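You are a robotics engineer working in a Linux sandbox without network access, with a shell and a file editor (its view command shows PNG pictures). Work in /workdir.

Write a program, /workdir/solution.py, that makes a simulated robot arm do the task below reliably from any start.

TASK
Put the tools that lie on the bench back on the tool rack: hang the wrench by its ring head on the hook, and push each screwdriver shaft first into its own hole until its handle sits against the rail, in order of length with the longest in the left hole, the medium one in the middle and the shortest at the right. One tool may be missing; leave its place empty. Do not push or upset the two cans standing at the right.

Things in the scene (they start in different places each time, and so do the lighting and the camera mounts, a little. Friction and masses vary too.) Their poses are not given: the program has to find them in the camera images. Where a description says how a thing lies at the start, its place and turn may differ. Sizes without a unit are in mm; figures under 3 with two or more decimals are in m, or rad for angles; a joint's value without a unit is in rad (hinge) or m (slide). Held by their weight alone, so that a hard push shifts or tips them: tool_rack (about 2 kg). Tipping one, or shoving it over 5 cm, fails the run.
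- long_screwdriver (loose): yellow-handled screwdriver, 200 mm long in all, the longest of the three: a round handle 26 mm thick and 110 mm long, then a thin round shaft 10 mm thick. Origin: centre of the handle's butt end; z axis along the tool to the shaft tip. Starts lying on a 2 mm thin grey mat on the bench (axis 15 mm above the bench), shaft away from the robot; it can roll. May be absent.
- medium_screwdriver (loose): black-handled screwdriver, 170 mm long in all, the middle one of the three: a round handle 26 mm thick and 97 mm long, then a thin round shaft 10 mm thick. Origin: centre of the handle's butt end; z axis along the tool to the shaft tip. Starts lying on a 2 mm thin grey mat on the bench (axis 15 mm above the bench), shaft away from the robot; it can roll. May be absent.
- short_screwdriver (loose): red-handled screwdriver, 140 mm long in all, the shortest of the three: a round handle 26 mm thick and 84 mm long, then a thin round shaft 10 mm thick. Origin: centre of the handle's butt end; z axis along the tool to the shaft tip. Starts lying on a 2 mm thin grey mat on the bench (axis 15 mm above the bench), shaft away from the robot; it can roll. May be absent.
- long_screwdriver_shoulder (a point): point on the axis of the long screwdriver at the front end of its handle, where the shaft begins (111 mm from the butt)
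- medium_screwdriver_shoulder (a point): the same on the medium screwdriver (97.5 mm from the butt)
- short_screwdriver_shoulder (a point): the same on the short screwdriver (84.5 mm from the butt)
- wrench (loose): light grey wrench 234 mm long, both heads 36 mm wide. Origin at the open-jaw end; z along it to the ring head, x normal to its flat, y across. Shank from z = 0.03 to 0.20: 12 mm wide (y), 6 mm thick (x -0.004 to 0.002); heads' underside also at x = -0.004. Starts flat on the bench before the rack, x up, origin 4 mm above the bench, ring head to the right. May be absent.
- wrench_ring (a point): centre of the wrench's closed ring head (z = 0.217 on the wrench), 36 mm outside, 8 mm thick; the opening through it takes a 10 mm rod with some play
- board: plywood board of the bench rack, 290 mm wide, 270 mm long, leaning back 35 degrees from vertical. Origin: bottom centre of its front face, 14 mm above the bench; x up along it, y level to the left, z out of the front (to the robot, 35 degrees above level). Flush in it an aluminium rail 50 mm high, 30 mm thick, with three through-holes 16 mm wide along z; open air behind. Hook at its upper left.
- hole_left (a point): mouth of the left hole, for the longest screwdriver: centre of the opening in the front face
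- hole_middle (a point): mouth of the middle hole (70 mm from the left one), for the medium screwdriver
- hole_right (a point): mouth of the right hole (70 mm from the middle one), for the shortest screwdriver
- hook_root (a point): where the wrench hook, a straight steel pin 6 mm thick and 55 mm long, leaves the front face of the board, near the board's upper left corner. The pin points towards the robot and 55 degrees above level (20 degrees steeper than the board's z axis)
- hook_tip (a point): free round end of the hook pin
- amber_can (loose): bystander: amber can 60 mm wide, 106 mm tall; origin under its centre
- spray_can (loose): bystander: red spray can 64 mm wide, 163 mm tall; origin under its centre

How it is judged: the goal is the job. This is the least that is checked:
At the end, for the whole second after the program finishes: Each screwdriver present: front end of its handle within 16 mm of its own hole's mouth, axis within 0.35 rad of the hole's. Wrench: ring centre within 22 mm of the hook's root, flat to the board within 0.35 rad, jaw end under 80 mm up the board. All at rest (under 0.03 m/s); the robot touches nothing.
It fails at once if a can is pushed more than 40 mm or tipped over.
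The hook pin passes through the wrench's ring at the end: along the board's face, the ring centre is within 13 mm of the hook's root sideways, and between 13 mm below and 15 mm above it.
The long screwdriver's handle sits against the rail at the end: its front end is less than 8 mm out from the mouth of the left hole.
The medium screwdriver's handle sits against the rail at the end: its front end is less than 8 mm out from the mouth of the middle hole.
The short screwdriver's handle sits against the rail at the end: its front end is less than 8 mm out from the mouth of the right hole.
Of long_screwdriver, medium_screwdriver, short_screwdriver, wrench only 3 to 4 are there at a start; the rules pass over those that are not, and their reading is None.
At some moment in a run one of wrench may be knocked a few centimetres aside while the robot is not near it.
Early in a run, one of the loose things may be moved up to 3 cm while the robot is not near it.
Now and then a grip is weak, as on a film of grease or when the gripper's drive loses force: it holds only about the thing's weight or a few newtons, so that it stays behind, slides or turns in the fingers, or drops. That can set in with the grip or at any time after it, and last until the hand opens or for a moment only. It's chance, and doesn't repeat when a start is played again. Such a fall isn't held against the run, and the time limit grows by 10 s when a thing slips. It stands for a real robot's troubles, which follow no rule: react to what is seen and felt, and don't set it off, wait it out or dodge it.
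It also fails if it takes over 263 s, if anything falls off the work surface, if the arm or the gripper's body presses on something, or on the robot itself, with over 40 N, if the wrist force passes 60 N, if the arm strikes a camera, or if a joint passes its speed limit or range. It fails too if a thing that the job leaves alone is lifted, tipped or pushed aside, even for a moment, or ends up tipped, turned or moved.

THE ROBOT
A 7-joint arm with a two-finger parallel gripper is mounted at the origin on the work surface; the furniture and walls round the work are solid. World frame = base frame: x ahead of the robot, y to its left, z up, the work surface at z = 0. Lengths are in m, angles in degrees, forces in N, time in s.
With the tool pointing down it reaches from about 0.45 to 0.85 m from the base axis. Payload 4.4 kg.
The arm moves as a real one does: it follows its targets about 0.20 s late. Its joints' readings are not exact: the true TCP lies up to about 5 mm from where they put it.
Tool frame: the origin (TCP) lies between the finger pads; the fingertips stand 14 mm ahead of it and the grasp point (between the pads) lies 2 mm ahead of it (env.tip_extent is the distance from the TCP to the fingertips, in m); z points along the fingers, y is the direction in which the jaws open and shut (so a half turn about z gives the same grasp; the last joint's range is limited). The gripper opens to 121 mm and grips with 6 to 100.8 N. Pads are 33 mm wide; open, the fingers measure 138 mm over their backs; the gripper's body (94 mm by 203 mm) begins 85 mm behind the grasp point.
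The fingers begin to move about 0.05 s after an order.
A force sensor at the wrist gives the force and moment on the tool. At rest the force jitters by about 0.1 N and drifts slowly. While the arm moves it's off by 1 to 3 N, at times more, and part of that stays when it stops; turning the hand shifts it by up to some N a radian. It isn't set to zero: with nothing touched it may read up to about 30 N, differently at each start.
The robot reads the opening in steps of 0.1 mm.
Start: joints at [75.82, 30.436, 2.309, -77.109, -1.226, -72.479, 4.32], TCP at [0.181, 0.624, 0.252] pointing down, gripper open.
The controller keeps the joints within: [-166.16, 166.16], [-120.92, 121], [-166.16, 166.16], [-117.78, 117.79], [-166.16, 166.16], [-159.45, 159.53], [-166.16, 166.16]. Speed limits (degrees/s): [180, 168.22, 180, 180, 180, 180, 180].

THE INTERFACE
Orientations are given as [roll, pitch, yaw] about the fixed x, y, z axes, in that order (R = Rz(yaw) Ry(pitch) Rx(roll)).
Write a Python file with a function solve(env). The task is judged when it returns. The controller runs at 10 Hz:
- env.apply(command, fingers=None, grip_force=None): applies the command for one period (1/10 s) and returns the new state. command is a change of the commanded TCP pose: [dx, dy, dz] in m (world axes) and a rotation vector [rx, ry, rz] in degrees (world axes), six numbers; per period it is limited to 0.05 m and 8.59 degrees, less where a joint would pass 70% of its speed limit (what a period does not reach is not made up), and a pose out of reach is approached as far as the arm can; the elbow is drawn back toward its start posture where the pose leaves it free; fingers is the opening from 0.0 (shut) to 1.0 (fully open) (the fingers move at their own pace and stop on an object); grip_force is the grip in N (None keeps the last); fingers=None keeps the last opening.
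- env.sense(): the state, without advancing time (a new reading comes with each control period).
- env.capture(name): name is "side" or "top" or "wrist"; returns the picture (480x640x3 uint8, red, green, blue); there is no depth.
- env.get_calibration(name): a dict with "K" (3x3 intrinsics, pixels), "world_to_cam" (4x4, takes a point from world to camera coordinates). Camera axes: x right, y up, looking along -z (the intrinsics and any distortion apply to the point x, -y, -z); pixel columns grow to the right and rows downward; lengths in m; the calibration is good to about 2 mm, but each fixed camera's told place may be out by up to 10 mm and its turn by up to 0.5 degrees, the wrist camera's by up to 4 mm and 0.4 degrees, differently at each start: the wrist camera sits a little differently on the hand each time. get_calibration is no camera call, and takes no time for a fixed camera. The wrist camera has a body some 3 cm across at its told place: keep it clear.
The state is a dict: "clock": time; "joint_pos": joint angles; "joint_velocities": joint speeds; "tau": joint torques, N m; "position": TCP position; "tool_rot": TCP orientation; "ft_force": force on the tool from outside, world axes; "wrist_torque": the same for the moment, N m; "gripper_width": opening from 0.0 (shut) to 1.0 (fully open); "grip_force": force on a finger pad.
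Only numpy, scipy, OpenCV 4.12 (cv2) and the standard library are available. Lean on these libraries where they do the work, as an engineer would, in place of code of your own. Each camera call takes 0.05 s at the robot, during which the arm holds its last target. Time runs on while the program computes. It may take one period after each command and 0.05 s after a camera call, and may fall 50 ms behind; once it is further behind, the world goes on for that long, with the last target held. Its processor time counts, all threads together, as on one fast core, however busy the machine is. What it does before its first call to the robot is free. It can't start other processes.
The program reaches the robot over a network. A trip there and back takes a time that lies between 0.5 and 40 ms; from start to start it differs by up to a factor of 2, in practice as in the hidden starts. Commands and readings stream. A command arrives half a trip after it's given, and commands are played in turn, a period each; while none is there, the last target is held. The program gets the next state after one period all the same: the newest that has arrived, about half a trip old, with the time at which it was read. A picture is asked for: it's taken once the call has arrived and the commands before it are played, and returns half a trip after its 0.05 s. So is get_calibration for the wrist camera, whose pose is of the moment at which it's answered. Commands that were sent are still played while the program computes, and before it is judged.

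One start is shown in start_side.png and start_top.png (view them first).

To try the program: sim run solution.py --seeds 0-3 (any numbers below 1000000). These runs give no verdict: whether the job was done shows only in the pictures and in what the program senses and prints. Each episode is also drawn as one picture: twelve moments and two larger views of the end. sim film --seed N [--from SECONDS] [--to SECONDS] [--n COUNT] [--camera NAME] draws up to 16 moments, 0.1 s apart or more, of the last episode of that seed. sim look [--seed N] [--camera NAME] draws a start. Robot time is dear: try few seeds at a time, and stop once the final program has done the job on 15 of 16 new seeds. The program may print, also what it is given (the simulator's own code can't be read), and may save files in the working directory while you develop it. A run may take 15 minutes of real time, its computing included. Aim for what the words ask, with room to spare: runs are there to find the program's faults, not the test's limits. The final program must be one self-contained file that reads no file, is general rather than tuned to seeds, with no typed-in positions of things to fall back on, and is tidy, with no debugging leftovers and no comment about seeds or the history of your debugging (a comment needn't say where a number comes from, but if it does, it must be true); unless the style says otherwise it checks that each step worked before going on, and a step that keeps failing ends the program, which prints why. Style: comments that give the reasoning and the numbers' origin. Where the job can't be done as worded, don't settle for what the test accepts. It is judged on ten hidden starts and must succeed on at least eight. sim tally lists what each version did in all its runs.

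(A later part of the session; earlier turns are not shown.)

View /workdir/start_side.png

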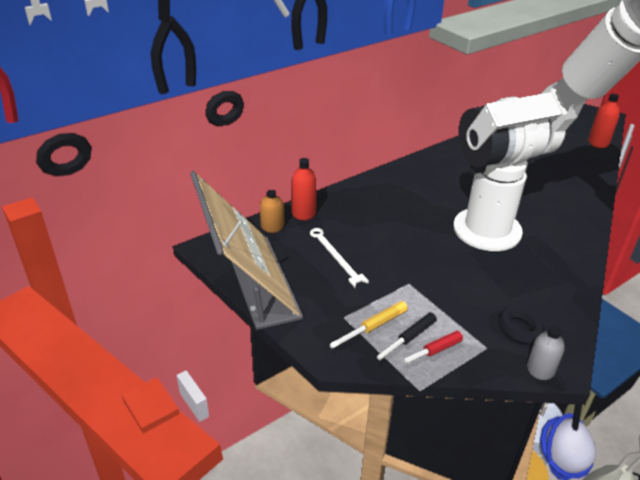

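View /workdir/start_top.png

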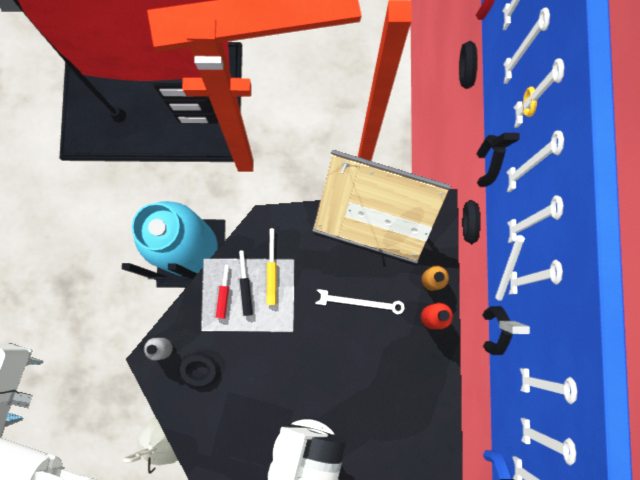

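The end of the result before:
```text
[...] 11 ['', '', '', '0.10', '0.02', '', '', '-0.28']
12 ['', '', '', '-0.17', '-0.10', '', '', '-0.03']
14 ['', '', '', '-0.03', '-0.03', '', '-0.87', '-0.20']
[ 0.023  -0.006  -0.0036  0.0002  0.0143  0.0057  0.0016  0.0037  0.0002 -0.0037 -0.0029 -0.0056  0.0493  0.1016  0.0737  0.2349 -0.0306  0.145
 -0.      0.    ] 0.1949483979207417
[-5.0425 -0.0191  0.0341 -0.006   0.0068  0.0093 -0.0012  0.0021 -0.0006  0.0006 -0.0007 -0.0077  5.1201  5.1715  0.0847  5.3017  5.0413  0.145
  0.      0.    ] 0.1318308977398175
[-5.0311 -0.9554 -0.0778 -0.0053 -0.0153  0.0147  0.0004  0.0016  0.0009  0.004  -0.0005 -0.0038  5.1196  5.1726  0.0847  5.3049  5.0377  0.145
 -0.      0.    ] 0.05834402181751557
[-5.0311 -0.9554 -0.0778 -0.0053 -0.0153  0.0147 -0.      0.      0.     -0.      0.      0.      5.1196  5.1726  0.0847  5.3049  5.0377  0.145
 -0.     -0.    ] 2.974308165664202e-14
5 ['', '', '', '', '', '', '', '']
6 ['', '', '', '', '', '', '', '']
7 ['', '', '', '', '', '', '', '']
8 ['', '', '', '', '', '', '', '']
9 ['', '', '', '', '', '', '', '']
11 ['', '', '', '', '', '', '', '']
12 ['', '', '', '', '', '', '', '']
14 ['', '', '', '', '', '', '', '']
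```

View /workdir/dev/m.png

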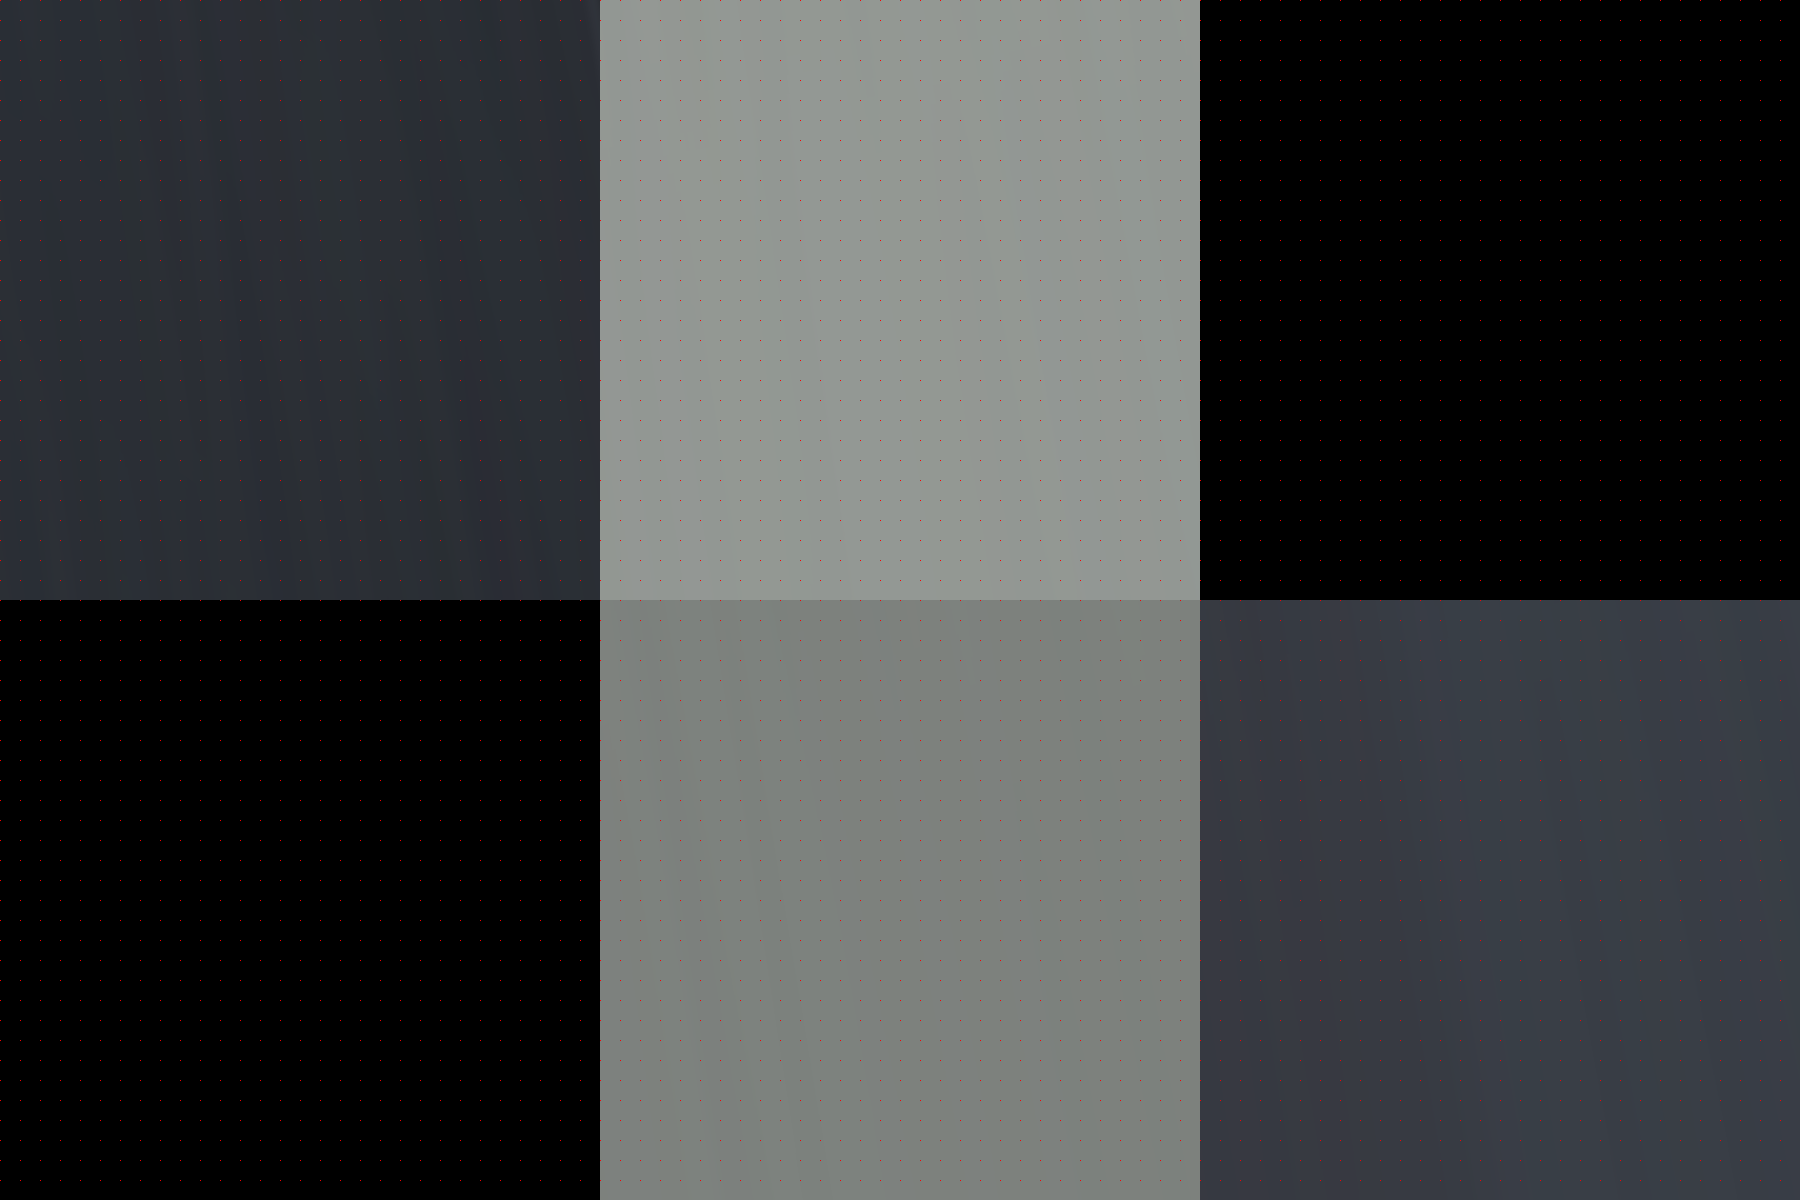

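```bash
cd /workdir; sed -i 's/(x\[17\]-.145)\*1e5,/(x[17]-.145)*1e5,x[16]*1e5,/' dev/b.py; python3 dev/b.py 1|tail -10;python3 dev/b.py 100000|tail -10
```

View /workdir/dev/m.png

```text
[-0.0079 -0.0064 -0.0034 -0.0011  0.0139  0.006   0.0021  0.0035 -0.0009 -0.0031 -0.0021 -0.0061  0.08    0.1324  0.0744  0.2648 -0.      0.145
 -0.0064  0.0008] 0.16424838227026783
5 ['-0.11', '', '', '0.01', '0.57', '-0.03', '', '0.27']
6 ['', '', '', '0.10', '0.07', '', '', '-0.44']
7 ['0.56', '0.13', '0.16', '0.20', '-0.17', '0.17', '1.15', '-0.10']
8 ['0.12', '0.21', '', '-0.42', '0.17', '0.29', '-0.29', '-0.02']
9 ['-0.54', '0.12', '', '', '1.07', '', '-1.65', '']
11 ['-0.27', '-0.43', '-0.20', '0.22', '-0.37', '0.23', '', '-0.20']
12 ['0.23', '', '0.40', '-0.27', '-0.06', '-0.17', '', '0.51']
14 ['2.08', '', '', '0.07', '-0.40', '-2.05', '0.80', '0.05']
[-0.0085 -0.0065 -0.0038 -0.0009  0.0141  0.006   0.0023  0.0038  0.0005 -0.0036 -0.0019 -0.0058  0.0801  0.1328  0.0744  0.2653 -0.      0.145
 -0.      0.    ] 0.17657439408176573
5 ['-0.10', '', '', '-0.03', '0.56', '-0.06', '', '0.26']
6 ['', '', '', '0.09', '0.01', '', '', '-0.42']
7 ['0.56', '0.10', '0.28', '0.35', '-0.46', '0.15', '1.24', '-0.17']
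8 ['0.14', '0.21', '', '-0.61', '0.19', '0.22', '-0.36', '0.29']
9 ['-0.36', '0.21', '', '', '1.30', '', '-1.71', '']
11 ['-0.25', '-0.65', '-0.16', '0.22', '-0.45', '0.23', '', '-0.16']
12 ['0.15', '', '0.23', '-0.25', '0.09', '-0.10', '', '0.29']
14 ['1.96', '', '', '0.00', '-0.41', '-1.73', '0.89', '0.24']
```

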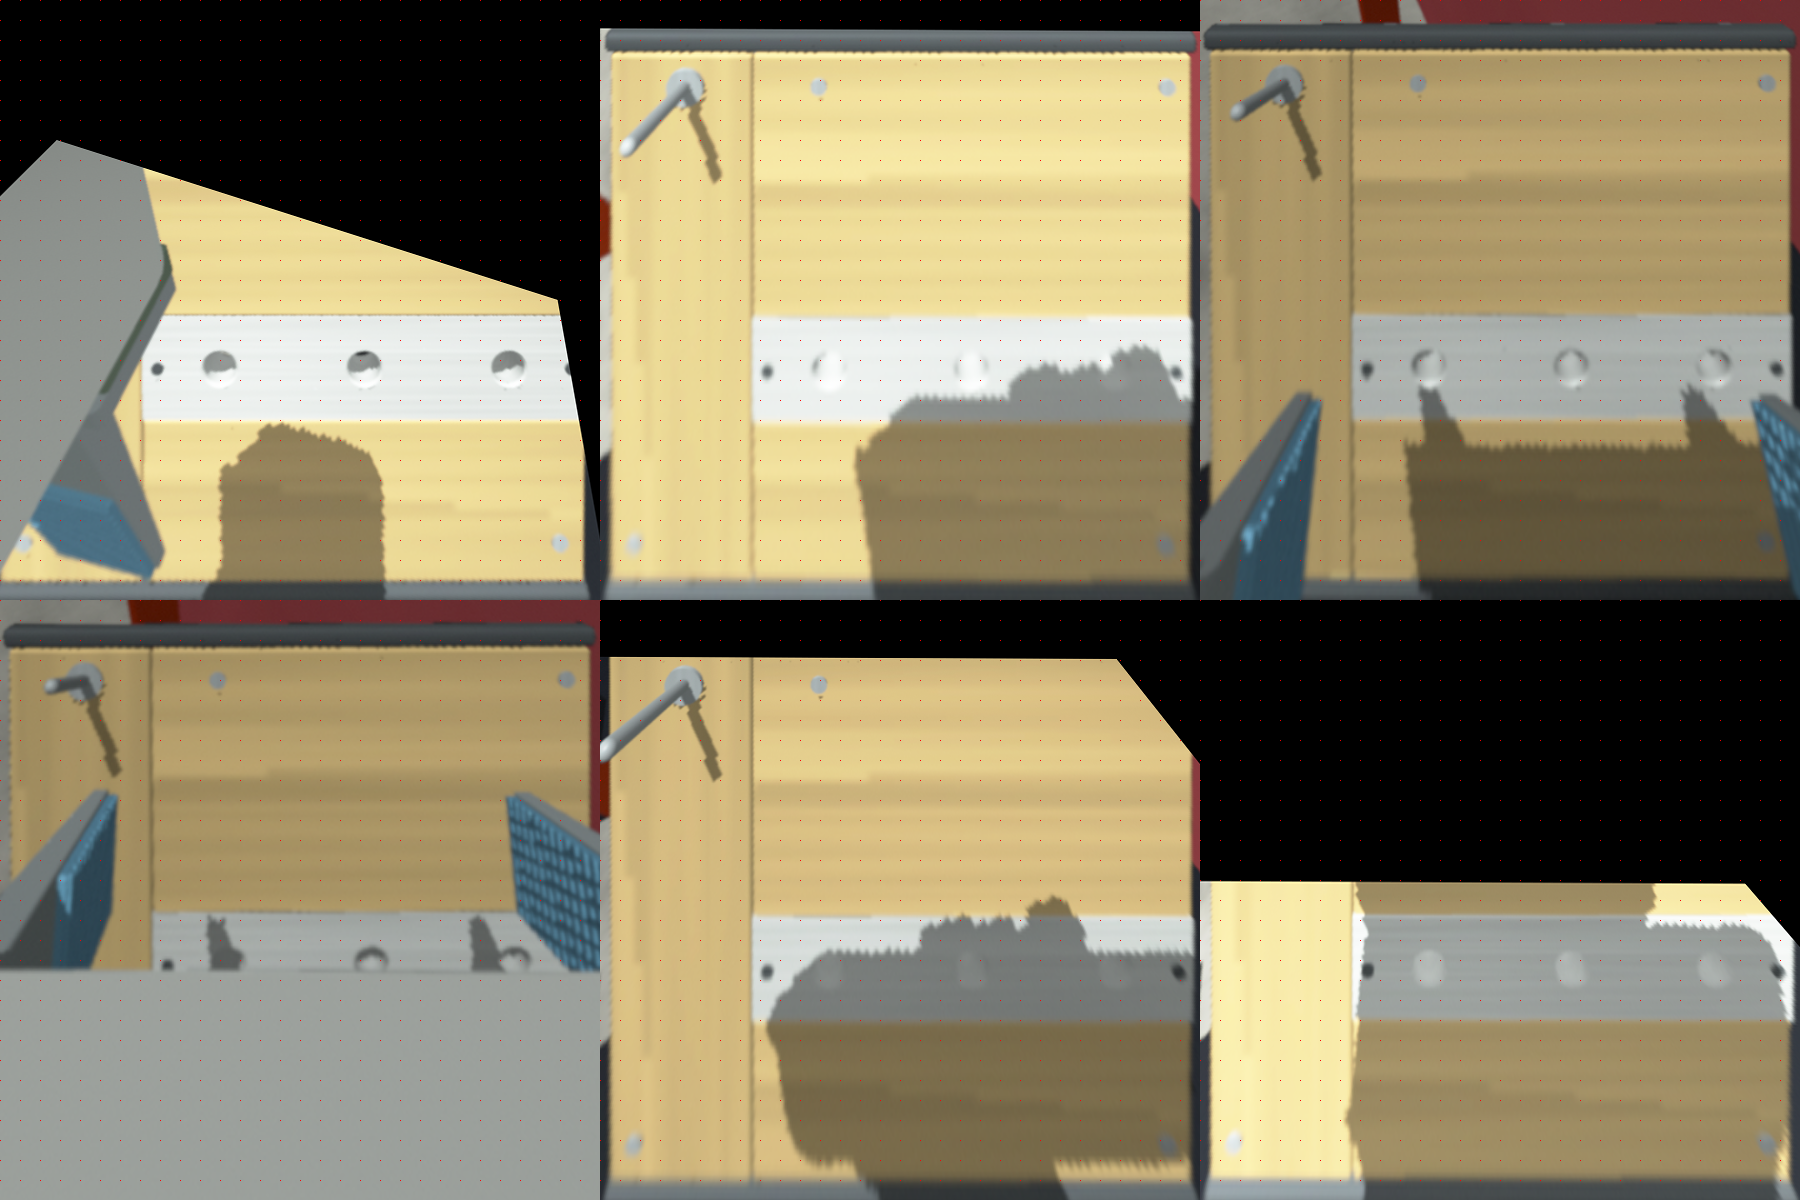

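```bash
cd /workdir; python3 - <<'E'
s=open('dev/b.py').read()
s=s.replace("def proj(x,i,pts):\n    c=P[i][2];M=np.linalg.inv(T6(x[6:12]))@c['world_to_cam']@","""ax=np.array([[0,0,1],[0,1,0],[0,0,1],[0,-1,0],[0,0,1],[0,-1,0],[0,0,1.]])
O=[[0,0,.287],[0,.0826,0],[0,0,.521],[0,-.0704,0],[0,0,.4],[0,-.0504,0],[0,0,.3618]]
def fk(q):
    T=np.eye(4)
    for o,a,k in zip(O,ax,q): T=T@T6(np.r_[o,a*k])
    return T
def proj(x,i,pts):
    q=np.radians(P[i][3]['joint_pos']);D=fk(q)@np.linalg.inv(fk(q+x[20:27]))
    c=P[i][2];M=np.linalg.inv(T6(x[6:12]))@c['world_to_cam']@D@""")
s=s.replace(".145,0,0]",".145,0,0,np.zeros(7)]").replace("(x[17]-.145)*1e5","x[20:27]/float(sys.argv[2])")
s+="\nB=B0@T6(x[:6]);print(B[:3,3],Ro.from_matrix(B[:3,:3]).as_euler('xyz',degrees=True))"
open('dev/b.py','w').write(s)
E
python3 dev/b.py 100000 .00001|tail -11;python3 dev/b.py 1 .004|tail -11;python3 dev/b.py 100000 .004|tail -11
```

```text
[-0.003  -0.0033 -0.0012 -0.001   0.0079  0.0048  0.      0.0021 -0.0003  0.0007 -0.0007 -0.0068  0.0791  0.1308  0.0732  0.2616  0.      0.1425
 -0.      0.     -0.      0.      0.     -0.      0.     -0.      0.    ] 0.12424167653689142
5 ['-0.32', '', '', '0.21', '0.38', '-0.00', '', '0.06']
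6 ['', '', '-0.31', '-0.07', '-0.05', '', '', '-0.31']
7 ['0.49', '-0.47', '-0.22', '0.28', '-0.17', '0.02', '0.57', '-0.23']
8 ['-0.13', '0.16', '', '-0.27', '-0.07', '0.32', '0.28', '-0.01']
9 ['-0.99', '0.27', '', '', '0.73', '', '-0.85', '']
11 ['0.34', '0.01', '0.11', '0.05', '-0.21', '0.11', '', '-0.01']
12 ['0.11', '', '0.36', '-0.18', '0.00', '-0.04', '', '0.27']
14 ['0.42', '', '', '-0.31', '0.09', '-0.56', '-0.26', '0.42']
[ 0.56   -0.1438  0.0108] [ -0.442  -54.5488 -23.7282]
[ 0.0002 -0.0024  0.0008 -0.0042  0.0019 -0.0021 -0.0007  0.0014 -0.      0.0015 -0.0023 -0.0072  0.0788  0.1304  0.0731  0.2606 -0.      0.1422
  0.0016  0.0035  0.     -0.0076 -0.0028 -0.0034  0.0043  0.0026  0.0009] 0.062298354369427295
5 ['-0.03', '', '', '0.30', '0.37', '-0.06', '', '0.03']
6 ['', '', '-0.05', '-0.09', '-0.02', '', '', '-0.19']
7 ['0.14', '-0.02', '-0.03', '0.07', '0.08', '0.18', '-0.12', '-0.05']
8 ['0.09', '-0.06', '', '-0.12', '-0.16', '0.06', '0.21', '-0.04']
9 ['0.06', '0.07', '', '', '0.14', '0.04', '-0.12', '']
11 ['0.28', '-0.01', '0.04', '-0.01', '-0.03', '-0.01', '', '0.06']
12 ['-0.19', '', '0.10', '-0.06', '-0.01', '0.01', '', '0.11']
14 ['-0.22', '', '', '-0.13', '-0.04', '-0.13', '-0.20', '0.22']
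[ 0.5605 -0.143   0.0146] [ -0.0697 -54.8929 -24.4095]
[ 0.0002 -0.0022  0.0007 -0.0031  0.0018 -0.0017 -0.0008  0.0015 -0.0008  0.0012 -0.0025 -0.0072  0.0788  0.1304  0.0731  0.2607  0.      0.1422
 -0.      0.      0.     -0.0075 -0.0024 -0.0032  0.0043  0.0026  0.0008] 0.0635967481353141
5 ['-0.01', '', '', '0.30', '0.38', '-0.04', '', '0.03']
6 ['', '', '-0.05', '-0.07', '-0.03', '', '', '-0.18']
7 ['0.12', '-0.01', '-0.02', '0.08', '0.08', '0.19', '-0.12', '-0.02']
8 ['0.08', '-0.05', '', '-0.14', '-0.16', '0.06', '0.27', '-0.09']
9 ['0.02', '0.08', '', '', '0.15', '0.07', '-0.07', '']
11 ['0.30', '-0.04', '0.03', '0.00', '-0.07', '-0.03', '', '0.07']
12 ['-0.23', '', '0.11', '-0.05', '-0.00', '0.01', '', '0.16']
14 ['-0.27', '', '', '-0.17', '-0.04', '-0.15', '-0.24', '0.21']
[ 0.5607 -0.1428  0.0146] [ -0.0394 -54.8965 -24.37  ]
```

```bash
cd /workdir; cat > dev/c.py <<'E'
import pickle,numpy as np
from scipy.spatial.transform import Rotation as Ro
np.set_printoptions(precision=4,suppress=True,linewidth=170)
L,P=pickle.load(open('dev/p1.pkl','rb'))
for s in L[46:92]:
    R=Ro.from_euler('xyz',s['tool_rot'],degrees=True).as_matrix()
    print(round(s['clock'],2),s['position'],s['tool_rot'].round(2),round(np.linalg.norm(s['position']-.3618*R[:,2]-[0,0,.287]),3),s['joint_pos'].round(1),abs(s['joint_velocities']).max().round(0),s['ft_force'].round(1),s['wrist_torque'].round(2))
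print([(round(s['gripper_width'],3),round(s['grip_force'],1)) for s in L[190:232]])
E
python3 dev/c.py
```

View /workdir/dev/m.png

```text
4.77 [0.4402 0.1616 0.1509] [179.97   0.01   0.22] 0.521 [  37.4   22.8  -16.4 -109.3    8.3  -49.    16.5] 2.0 [  5.7   7.1 -15.8] [ 0.07 -0.16 -0.02]
4.87 [0.4403 0.1606 0.1503] [179.99  -0.01   0.08] 0.52 [  37.3   22.8  -16.4 -109.4    8.4  -48.9   16.5] 1.0 [  6.1   7.7 -15.7] [ 0.09 -0.18 -0.04]
4.97 [0.4403 0.1604 0.1501] [-179.99   -0.02    0.04] 0.52 [  37.2   22.8  -16.5 -109.5    8.4  -48.9   16.4] 0.0 [  6.1   8.  -15.6] [ 0.11 -0.16 -0.04]
5.07 [0.4403 0.1602 0.15  ] [-180.     -0.02    0.03] 0.52 [  37.2   22.8  -16.5 -109.5    8.4  -48.8   16.4] 0.0 [  6.    7.9 -15.9] [ 0.1  -0.16 -0.03]
5.17 [0.4403 0.16   0.1499] [180.    -0.01   0.01] 0.519 [  37.2   22.8  -16.5 -109.5    8.4  -48.8   16.4] 0.0 [  5.8   7.6 -15.8] [ 0.09 -0.16 -0.04]
5.38 [0.4403 0.1597 0.1498] [179.99  -0.    -0.02] 0.519 [  37.2   22.8  -16.5 -109.5    8.4  -48.8   16.4] 0.0 [  6.    8.  -15.5] [ 0.1  -0.16 -0.04]
5.48 [0.4406 0.1596 0.1486] [-179.99   -0.06   -0.04] 0.519 [  37.2   22.9  -16.5 -109.6    8.4  -48.6   16.4] 5.0 [  5.8   7.7 -14.8] [ 0.11 -0.15 -0.04]
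5.58 [0.4411 0.1591 0.1429] [-179.98   -0.15   -0.1 ] 0.516 [  37.    23.4  -16.4 -110.     8.7  -47.7   16.1] 13.0 [  5.7   7.7 -13.9] [ 0.08 -0.16 -0.04]
5.68 [0.441  0.1593 0.1304] [-179.97   -0.12   -0.1 ] 0.511 [  36.8   24.4  -16.1 -110.7    9.2  -46.    15.7] 21.0 [  6.7   8.6 -13.9] [ 0.09 -0.15 -0.03]
5.78 [0.4407 0.1594 0.1135] [-180.     -0.05   -0.08] 0.505 [  36.4   25.8  -15.7 -111.7    9.8  -43.7   15.1] 24.0 [  6.5   6.7 -14.7] [ 0.12 -0.17 -0.04]
5.88 [0.4402 0.1593 0.0958] [179.96   0.04  -0.08] 0.499 [  36.    27.4  -15.3 -112.6   10.6  -41.4   14.4] 22.0 [  6.3   6.9 -15. ] [ 0.09 -0.17 -0.03]
5.98 [0.4396 0.159  0.0815] [179.89   0.15  -0.09] 0.494 [  35.6   28.7  -15.  -113.3   11.2  -39.5   13.9] 15.0 [  6.7   8.3 -16. ] [ 0.12 -0.17 -0.04]
6.08 [0.4394 0.1589 0.0737] [179.88   0.18  -0.09] 0.491 [  35.4   29.5  -14.7 -113.6   11.5  -38.5   13.5] 7.0 [  6.    8.5 -16.9] [ 0.12 -0.16 -0.02]
6.18 [0.4399 0.1592 0.0713] [179.94   0.07  -0.07] 0.491 [  35.4   29.7  -14.7 -113.8   11.7  -38.    13.4] 3.0 [  6.    8.  -15.7] [ 0.1  -0.16 -0.03]
6.28 [0.4403 0.1597 0.071 ] [-180.     -0.04   -0.04] 0.49 [  35.4   29.7  -14.6 -113.8   11.7  -37.9   13.3] 1.0 [  5.9   7.9 -15.9] [ 0.1  -0.17 -0.04]
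6.38 [0.4404 0.1599 0.0708] [-179.97   -0.07   -0.03] 0.49 [  35.4   29.7  -14.6 -113.8   11.8  -37.8   13.3] 0.0 [  6.2   8.  -15.7] [ 0.11 -0.17 -0.03]
6.48 [0.4403 0.1599 0.0706] [-179.97   -0.05   -0.02] 0.49 [  35.4   29.7  -14.6 -113.8   11.8  -37.8   13.3] 0.0 [  6.    8.  -15.6] [ 0.1  -0.15 -0.04]
6.78 [0.4401 0.1598 0.0701] [-180.     -0.01   -0.02] 0.49 [  35.4   29.8  -14.6 -113.9   11.8  -37.8   13.3] 1.0 [  6.1   7.9 -15.6] [ 0.11 -0.16 -0.03]
6.88 [0.4403 0.1599 0.0694] [-179.98   -0.26   -0.  ] 0.489 [  35.5   29.7  -14.7 -114.1   11.8  -37.3   13.3] 9.0 [  6.5   8.1 -15.3] [ 0.15 -0.18 -0.03]
6.97 [0.4405 0.1599 0.0688] [-179.98   -1.44   -0.06] 0.482 [  36.5   29.6  -15.5 -114.9   12.1  -35.7   13.3] 24.0 [  6.7   7.6 -15.3] [ 0.07 -0.17 -0.05]
7.08 [0.4395 0.1616 0.0685] [-179.66   -3.69    0.06] 0.468 [  39.8   29.6  -18.8 -116.2   14.9  -32.8   11.2] 53.0 [  6.4   8.4 -14.9] [ 0.12 -0.07 -0.01]
7.17 [0.4365 0.1621 0.0674] [-179.37   -6.21   -0.09] 0.45 [  45.5   31.   -25.5 -117.1   22.1  -30.2    5.2] 91.0 [  5.8   8.7 -14.6] [ 0.11  0.07 -0.01]
7.28 [0.4316 0.1599 0.0642] [-179.43   -8.2    -0.39] 0.433 [  51.7   33.9  -33.7 -117.5   32.4  -29.2   -3.6] 112.0 [  6.    7.8 -15.8] [0.11 0.15 0.01]
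7.38 [0.4265 0.1562 0.0606] [-179.71   -9.75   -0.81] 0.418 [  57.2   37.8  -42.  -117.7   44.1  -30.2  -13.7] 119.0 [  3.9   7.7 -15.7] [0.06 0.49 0.02]
7.47 [0.4236 0.1527 0.0585] [179.94 -11.13  -1.21] 0.406 [  61.7   42.5  -50.1 -117.7   55.1  -33.   -23.2] 99.0 [  5.1   8.  -15.8] [0.08 0.37 0.01]
7.58 [0.4255 0.1507 0.0586] [179.49 -12.61  -1.19] 0.4 [  64.5   46.3  -55.8 -117.7   62.5  -35.6  -29.5] 49.0 [  6.3   7.8 -16. ] [0.07 0.34 0.02]
7.67 [0.4277 0.1522 0.0596] [179.47 -13.5   -0.86] 0.397 [  65.7   47.9  -58.1 -117.7   65.8  -36.8  -32.4] 20.0 [  5.6   8.2 -15.5] [0.14 0.36 0.04]
7.78 [0.4288 0.1542 0.0607] [179.73 -13.88  -0.72] 0.397 [  66.    48.3  -59.  -117.7   67.1  -37.3  -33.6] 8.0 [  6.1   8.4 -15.3] [0.14 0.36 0.03]
7.88 [0.4293 0.1553 0.0617] [179.97 -14.04  -0.73] 0.396 [  66.1   48.3  -59.2 -117.7   67.6  -37.5  -34.1] 3.0 [  6.3   8.4 -15. ] [0.11 0.38 0.02]
7.97 [0.4297 0.1554 0.0622] [-179.94  -14.1    -0.77] 0.396 [  66.1   48.3  -59.4 -117.7   67.8  -37.6  -34.2] 1.0 [  6.    7.8 -15.3] [0.09 0.37 0.03]
8.18 [0.4297 0.1553 0.0621] [-179.97  -14.12   -0.76] 0.396 [  66.2   48.4  -59.5 -117.7   67.9  -37.7  -34.3] 0.0 [  6.2   8.  -15.2] [0.1  0.37 0.03]
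8.28 [0.4294 0.155  0.0622] [-179.96  -14.08   -0.88] 0.396 [  66.2   48.5  -59.5 -117.7   67.9  -37.7  -34.2] 3.0 [  6.3   8.1 -15.4] [0.1  0.37 0.04]
8.38 [0.4282 0.1534 0.0627] [-179.91  -13.84   -1.44] 0.396 [  66.1   48.6  -59.8 -117.7   67.7  -38.1  -33.7] 8.0 [  5.7   8.2 -14.9] [0.16 0.38 0.07]
8.48 [0.428  0.1493 0.0647] [-179.82  -13.48   -2.59] 0.398 [  65.9   48.7  -60.4 -117.5   67.2  -38.9  -32.6] 14.0 [  5.3   7.7 -15.1] [0.13 0.42 0.05]
8.58 [0.4311 0.144  0.0691] [-179.62  -13.16   -4.35] 0.402 [  65.4   49.   -61.3 -116.8   66.4  -40.2  -30.9] 20.0 [  6.1   8.3 -16.3] [0.14 0.35 0.06]
8.68 [0.4343 0.1367 0.0747] [-179.36  -12.66   -6.74] 0.407 [  64.7   49.2  -62.4 -116.    65.5  -41.8  -28.6] 25.0 [  6.    7.4 -16.2] [0.16 0.35 0.05]
8.78 [0.4379 0.1277 0.0814] [-179.07  -11.99   -9.69] 0.414 [  63.7   49.6  -63.7 -115.1   64.4  -43.9  -25.9] 28.0 [  7.6   8.1 -15.6] [0.15 0.34 0.05]
8.88 [0.442  0.1173 0.0892] [-178.79  -11.2   -13.09] 0.423 [  62.5   50.   -65.1 -113.9   63.2  -46.2  -22.9] 31.0 [  5.6   7.9 -16. ] [0.17 0.32 0.05]
8.98 [0.4466 0.1057 0.0978] [-178.53  -10.31  -16.86] 0.432 [  61.    50.4  -66.5 -112.5   61.9  -48.8  -19.7] 33.0 [  5.6   7.2 -14.4] [0.17 0.29 0.05]
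9.08 [0.4515 0.093  0.1072] [-178.33   -9.33  -20.91] 0.443 [  59.3   50.8  -67.9 -111.    60.7  -51.5  -16.3] 34.0 [  4.7   6.6 -14.5] [0.18 0.27 0.05]
9.18 [0.4567 0.0798 0.1171] [-178.2    -8.29  -25.15] 0.456 [  57.3   51.1  -69.2 -109.2   59.5  -54.4  -12.8] 35.0 [  6.1   6.8 -15.3] [0.17 0.22 0.05]
9.28 [0.4619 0.0661 0.1272] [-178.17   -7.22  -29.49] 0.468 [  55.2   51.4  -70.3 -107.4   58.2  -57.2   -9.2] 37.0 [  6.3   6.8 -15.6] [0.18 0.19 0.05]
9.38 [0.4671 0.0523 0.1373] [-178.23   -6.14  -33.85] 0.482 [  52.9   51.5  -71.1 -105.5   56.9  -59.8   -5.4] 38.0 [  5.7   6.5 -14.4] [0.19 0.15 0.04]
9.48 [0.4721 0.0386 0.1469] [-178.42   -5.06  -38.13] 0.495 [  50.5   51.4  -71.4 -103.6   55.3  -62.1   -1.5] 40.0 [  5.3   6.8 -14.6] [0.18 0.11 0.04]
9.58 [0.477  0.0248 0.1569] [-178.64   -4.11  -42.33] 0.509 [  48.2   50.9  -71.3 -101.7   53.6  -64.     2.5] 40.0 [  6.5   6.6 -15.2] [0.17 0.09 0.05]
9.68 [0.4815 0.0122 0.1663] [-178.88   -3.19  -46.25] 0.522 [ 45.8  50.1 -70.7 -99.8  51.7 -65.6   6.5] 39.0 [  6.5   6.2 -14.9] [0.16 0.06 0.05]
[(1.0, 0.0), (1.0, 0.0), (1.0, 0.0), (0.995, 0.0), (0.896, 0.0), (0.764, 0.0), (0.628, 0.0), (0.492, 0.0), (0.355, 0.0), (0.232, 0.0), (0.204, 0.0), (0.2, 0.0), (0.2, 0.0), (0.2, 0.0), (0.2, 0.0), (0.2, 0.0), (0.2, 0.0), (0.2, 0.0), (0.2, 0.0), (0.2, 0.0), (0.2, 0.0), (0.2, 0.0), (0.195, 0.0), (0.095, 0.0), (0.013, 0.0), (0.004, 0.0), (0.004, 0.0), (0.004, 0.0), (0.004, 0.0), (0.004, 0.0), (0.004, 0.0), (0.004, 0.0), (0.004, 0.0), (0.004, 0.0), (0.004, 0.0), (0.004, 0.0), (0.009, 0.0), (0.108, 0.0), (0.24, 0.0), (0.376, 0.0), (0.512, 0.0), (0.649, 0.0)]
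```

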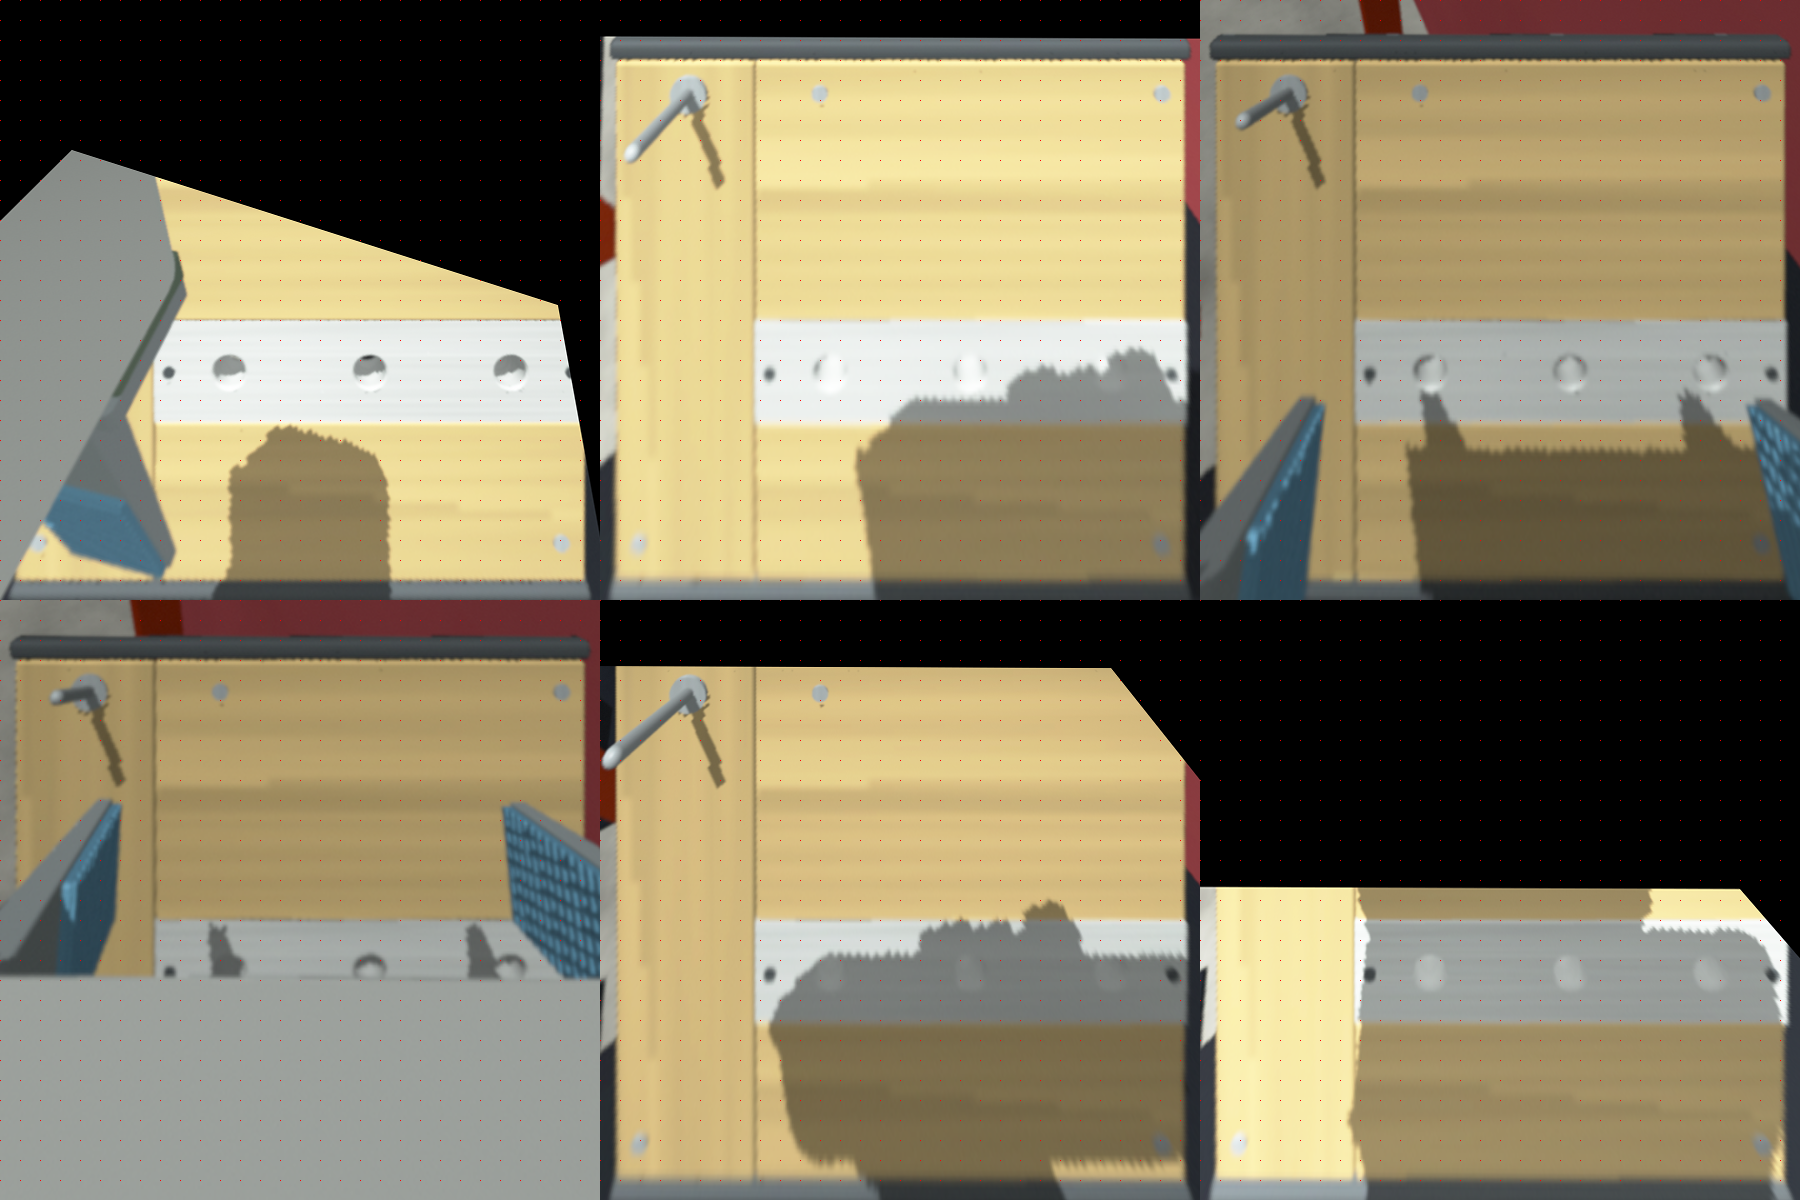

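```bash
cd /workdir; python3 -c "
import sys,pickle;sys.path.append('dev');from mont import *
d=pickle.load(open('dev/p0.pkl','rb'))
mont([cv2.resize(d[n][0],None,fx=1.5,fy=1.5,interpolation=cv2.INTER_CUBIC) for n in ['top','side']],c=2)
t=d['top'][0]
for n,(u,v) in dict(wood=(400,195),rail=(375,209),floor=(250,150),bench=(350,380),mat=(265,315),blk=(213,300),yel=(247,288),red=(280,279),spray=(377,303),amber=(424,299),grey=(171,368),wall=(450,130),wr=(335,262)).items(): print(n,t[v,u])
"
```

View /workdir/dev/m.png

```text
wood [252 242 193]
rail [252 252 252]
floor [195 192 181]
bench [45 46 54]
mat [200 208 212]
blk [43 45 52]
yel [254 245  80]
red [249  53  68]
spray [249  71  53]
amber [234 165  70]
grey [100 103 104]
wall [187  80  84]
wr [255 255 255]
```

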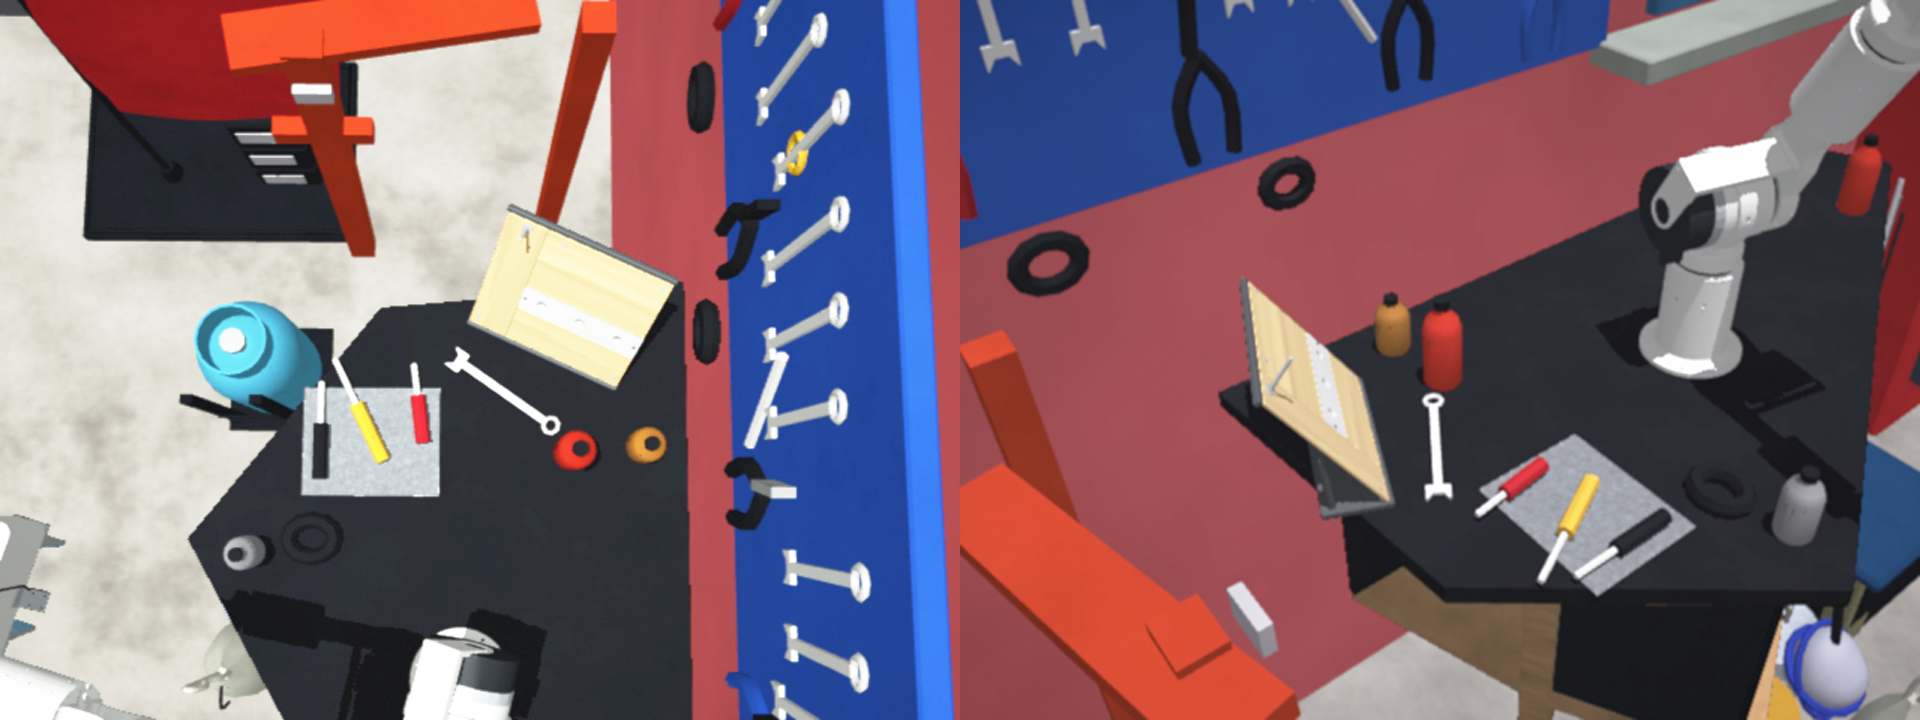

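```bash
cd /workdir; python3 -c "
import pickle,numpy as np,cv2
d=pickle.load(open('dev/p0.pkl','rb'))
P=[d[n][1]['K']@np.diag([1,-1,-1.])@d[n][1]['world_to_cam'][:3] for n in ['top','side']]
for a,b in [((706,331),(1287,183)),((700,97),(1048,262)),((240,553),(1810,472)),((581,449),(1443,302)),((652,443),(1390,298)),((311,537),(1720,487)),((768,274),(1160,45)),((683,290),(1220,397))]:
    X=cv2.triangulatePoints(*P,np.array(a)/1.5,(np.array(b)-[960,0])/1.5);print((X[:3]/X[3]).T.round(3))
"
```

```text
[[ 0.546 -0.353  0.34 ]]
[[ 0.898 -0.354  0.34 ]]
[[0.218 0.366 0.114]]
[[ 0.386 -0.19   0.15 ]]
[[ 0.399 -0.316  0.096]]
[[0.241 0.263 0.018]]
[[ 0.628 -0.408  0.538]]
[[ 0.687 -0.403 -0.029]]
```

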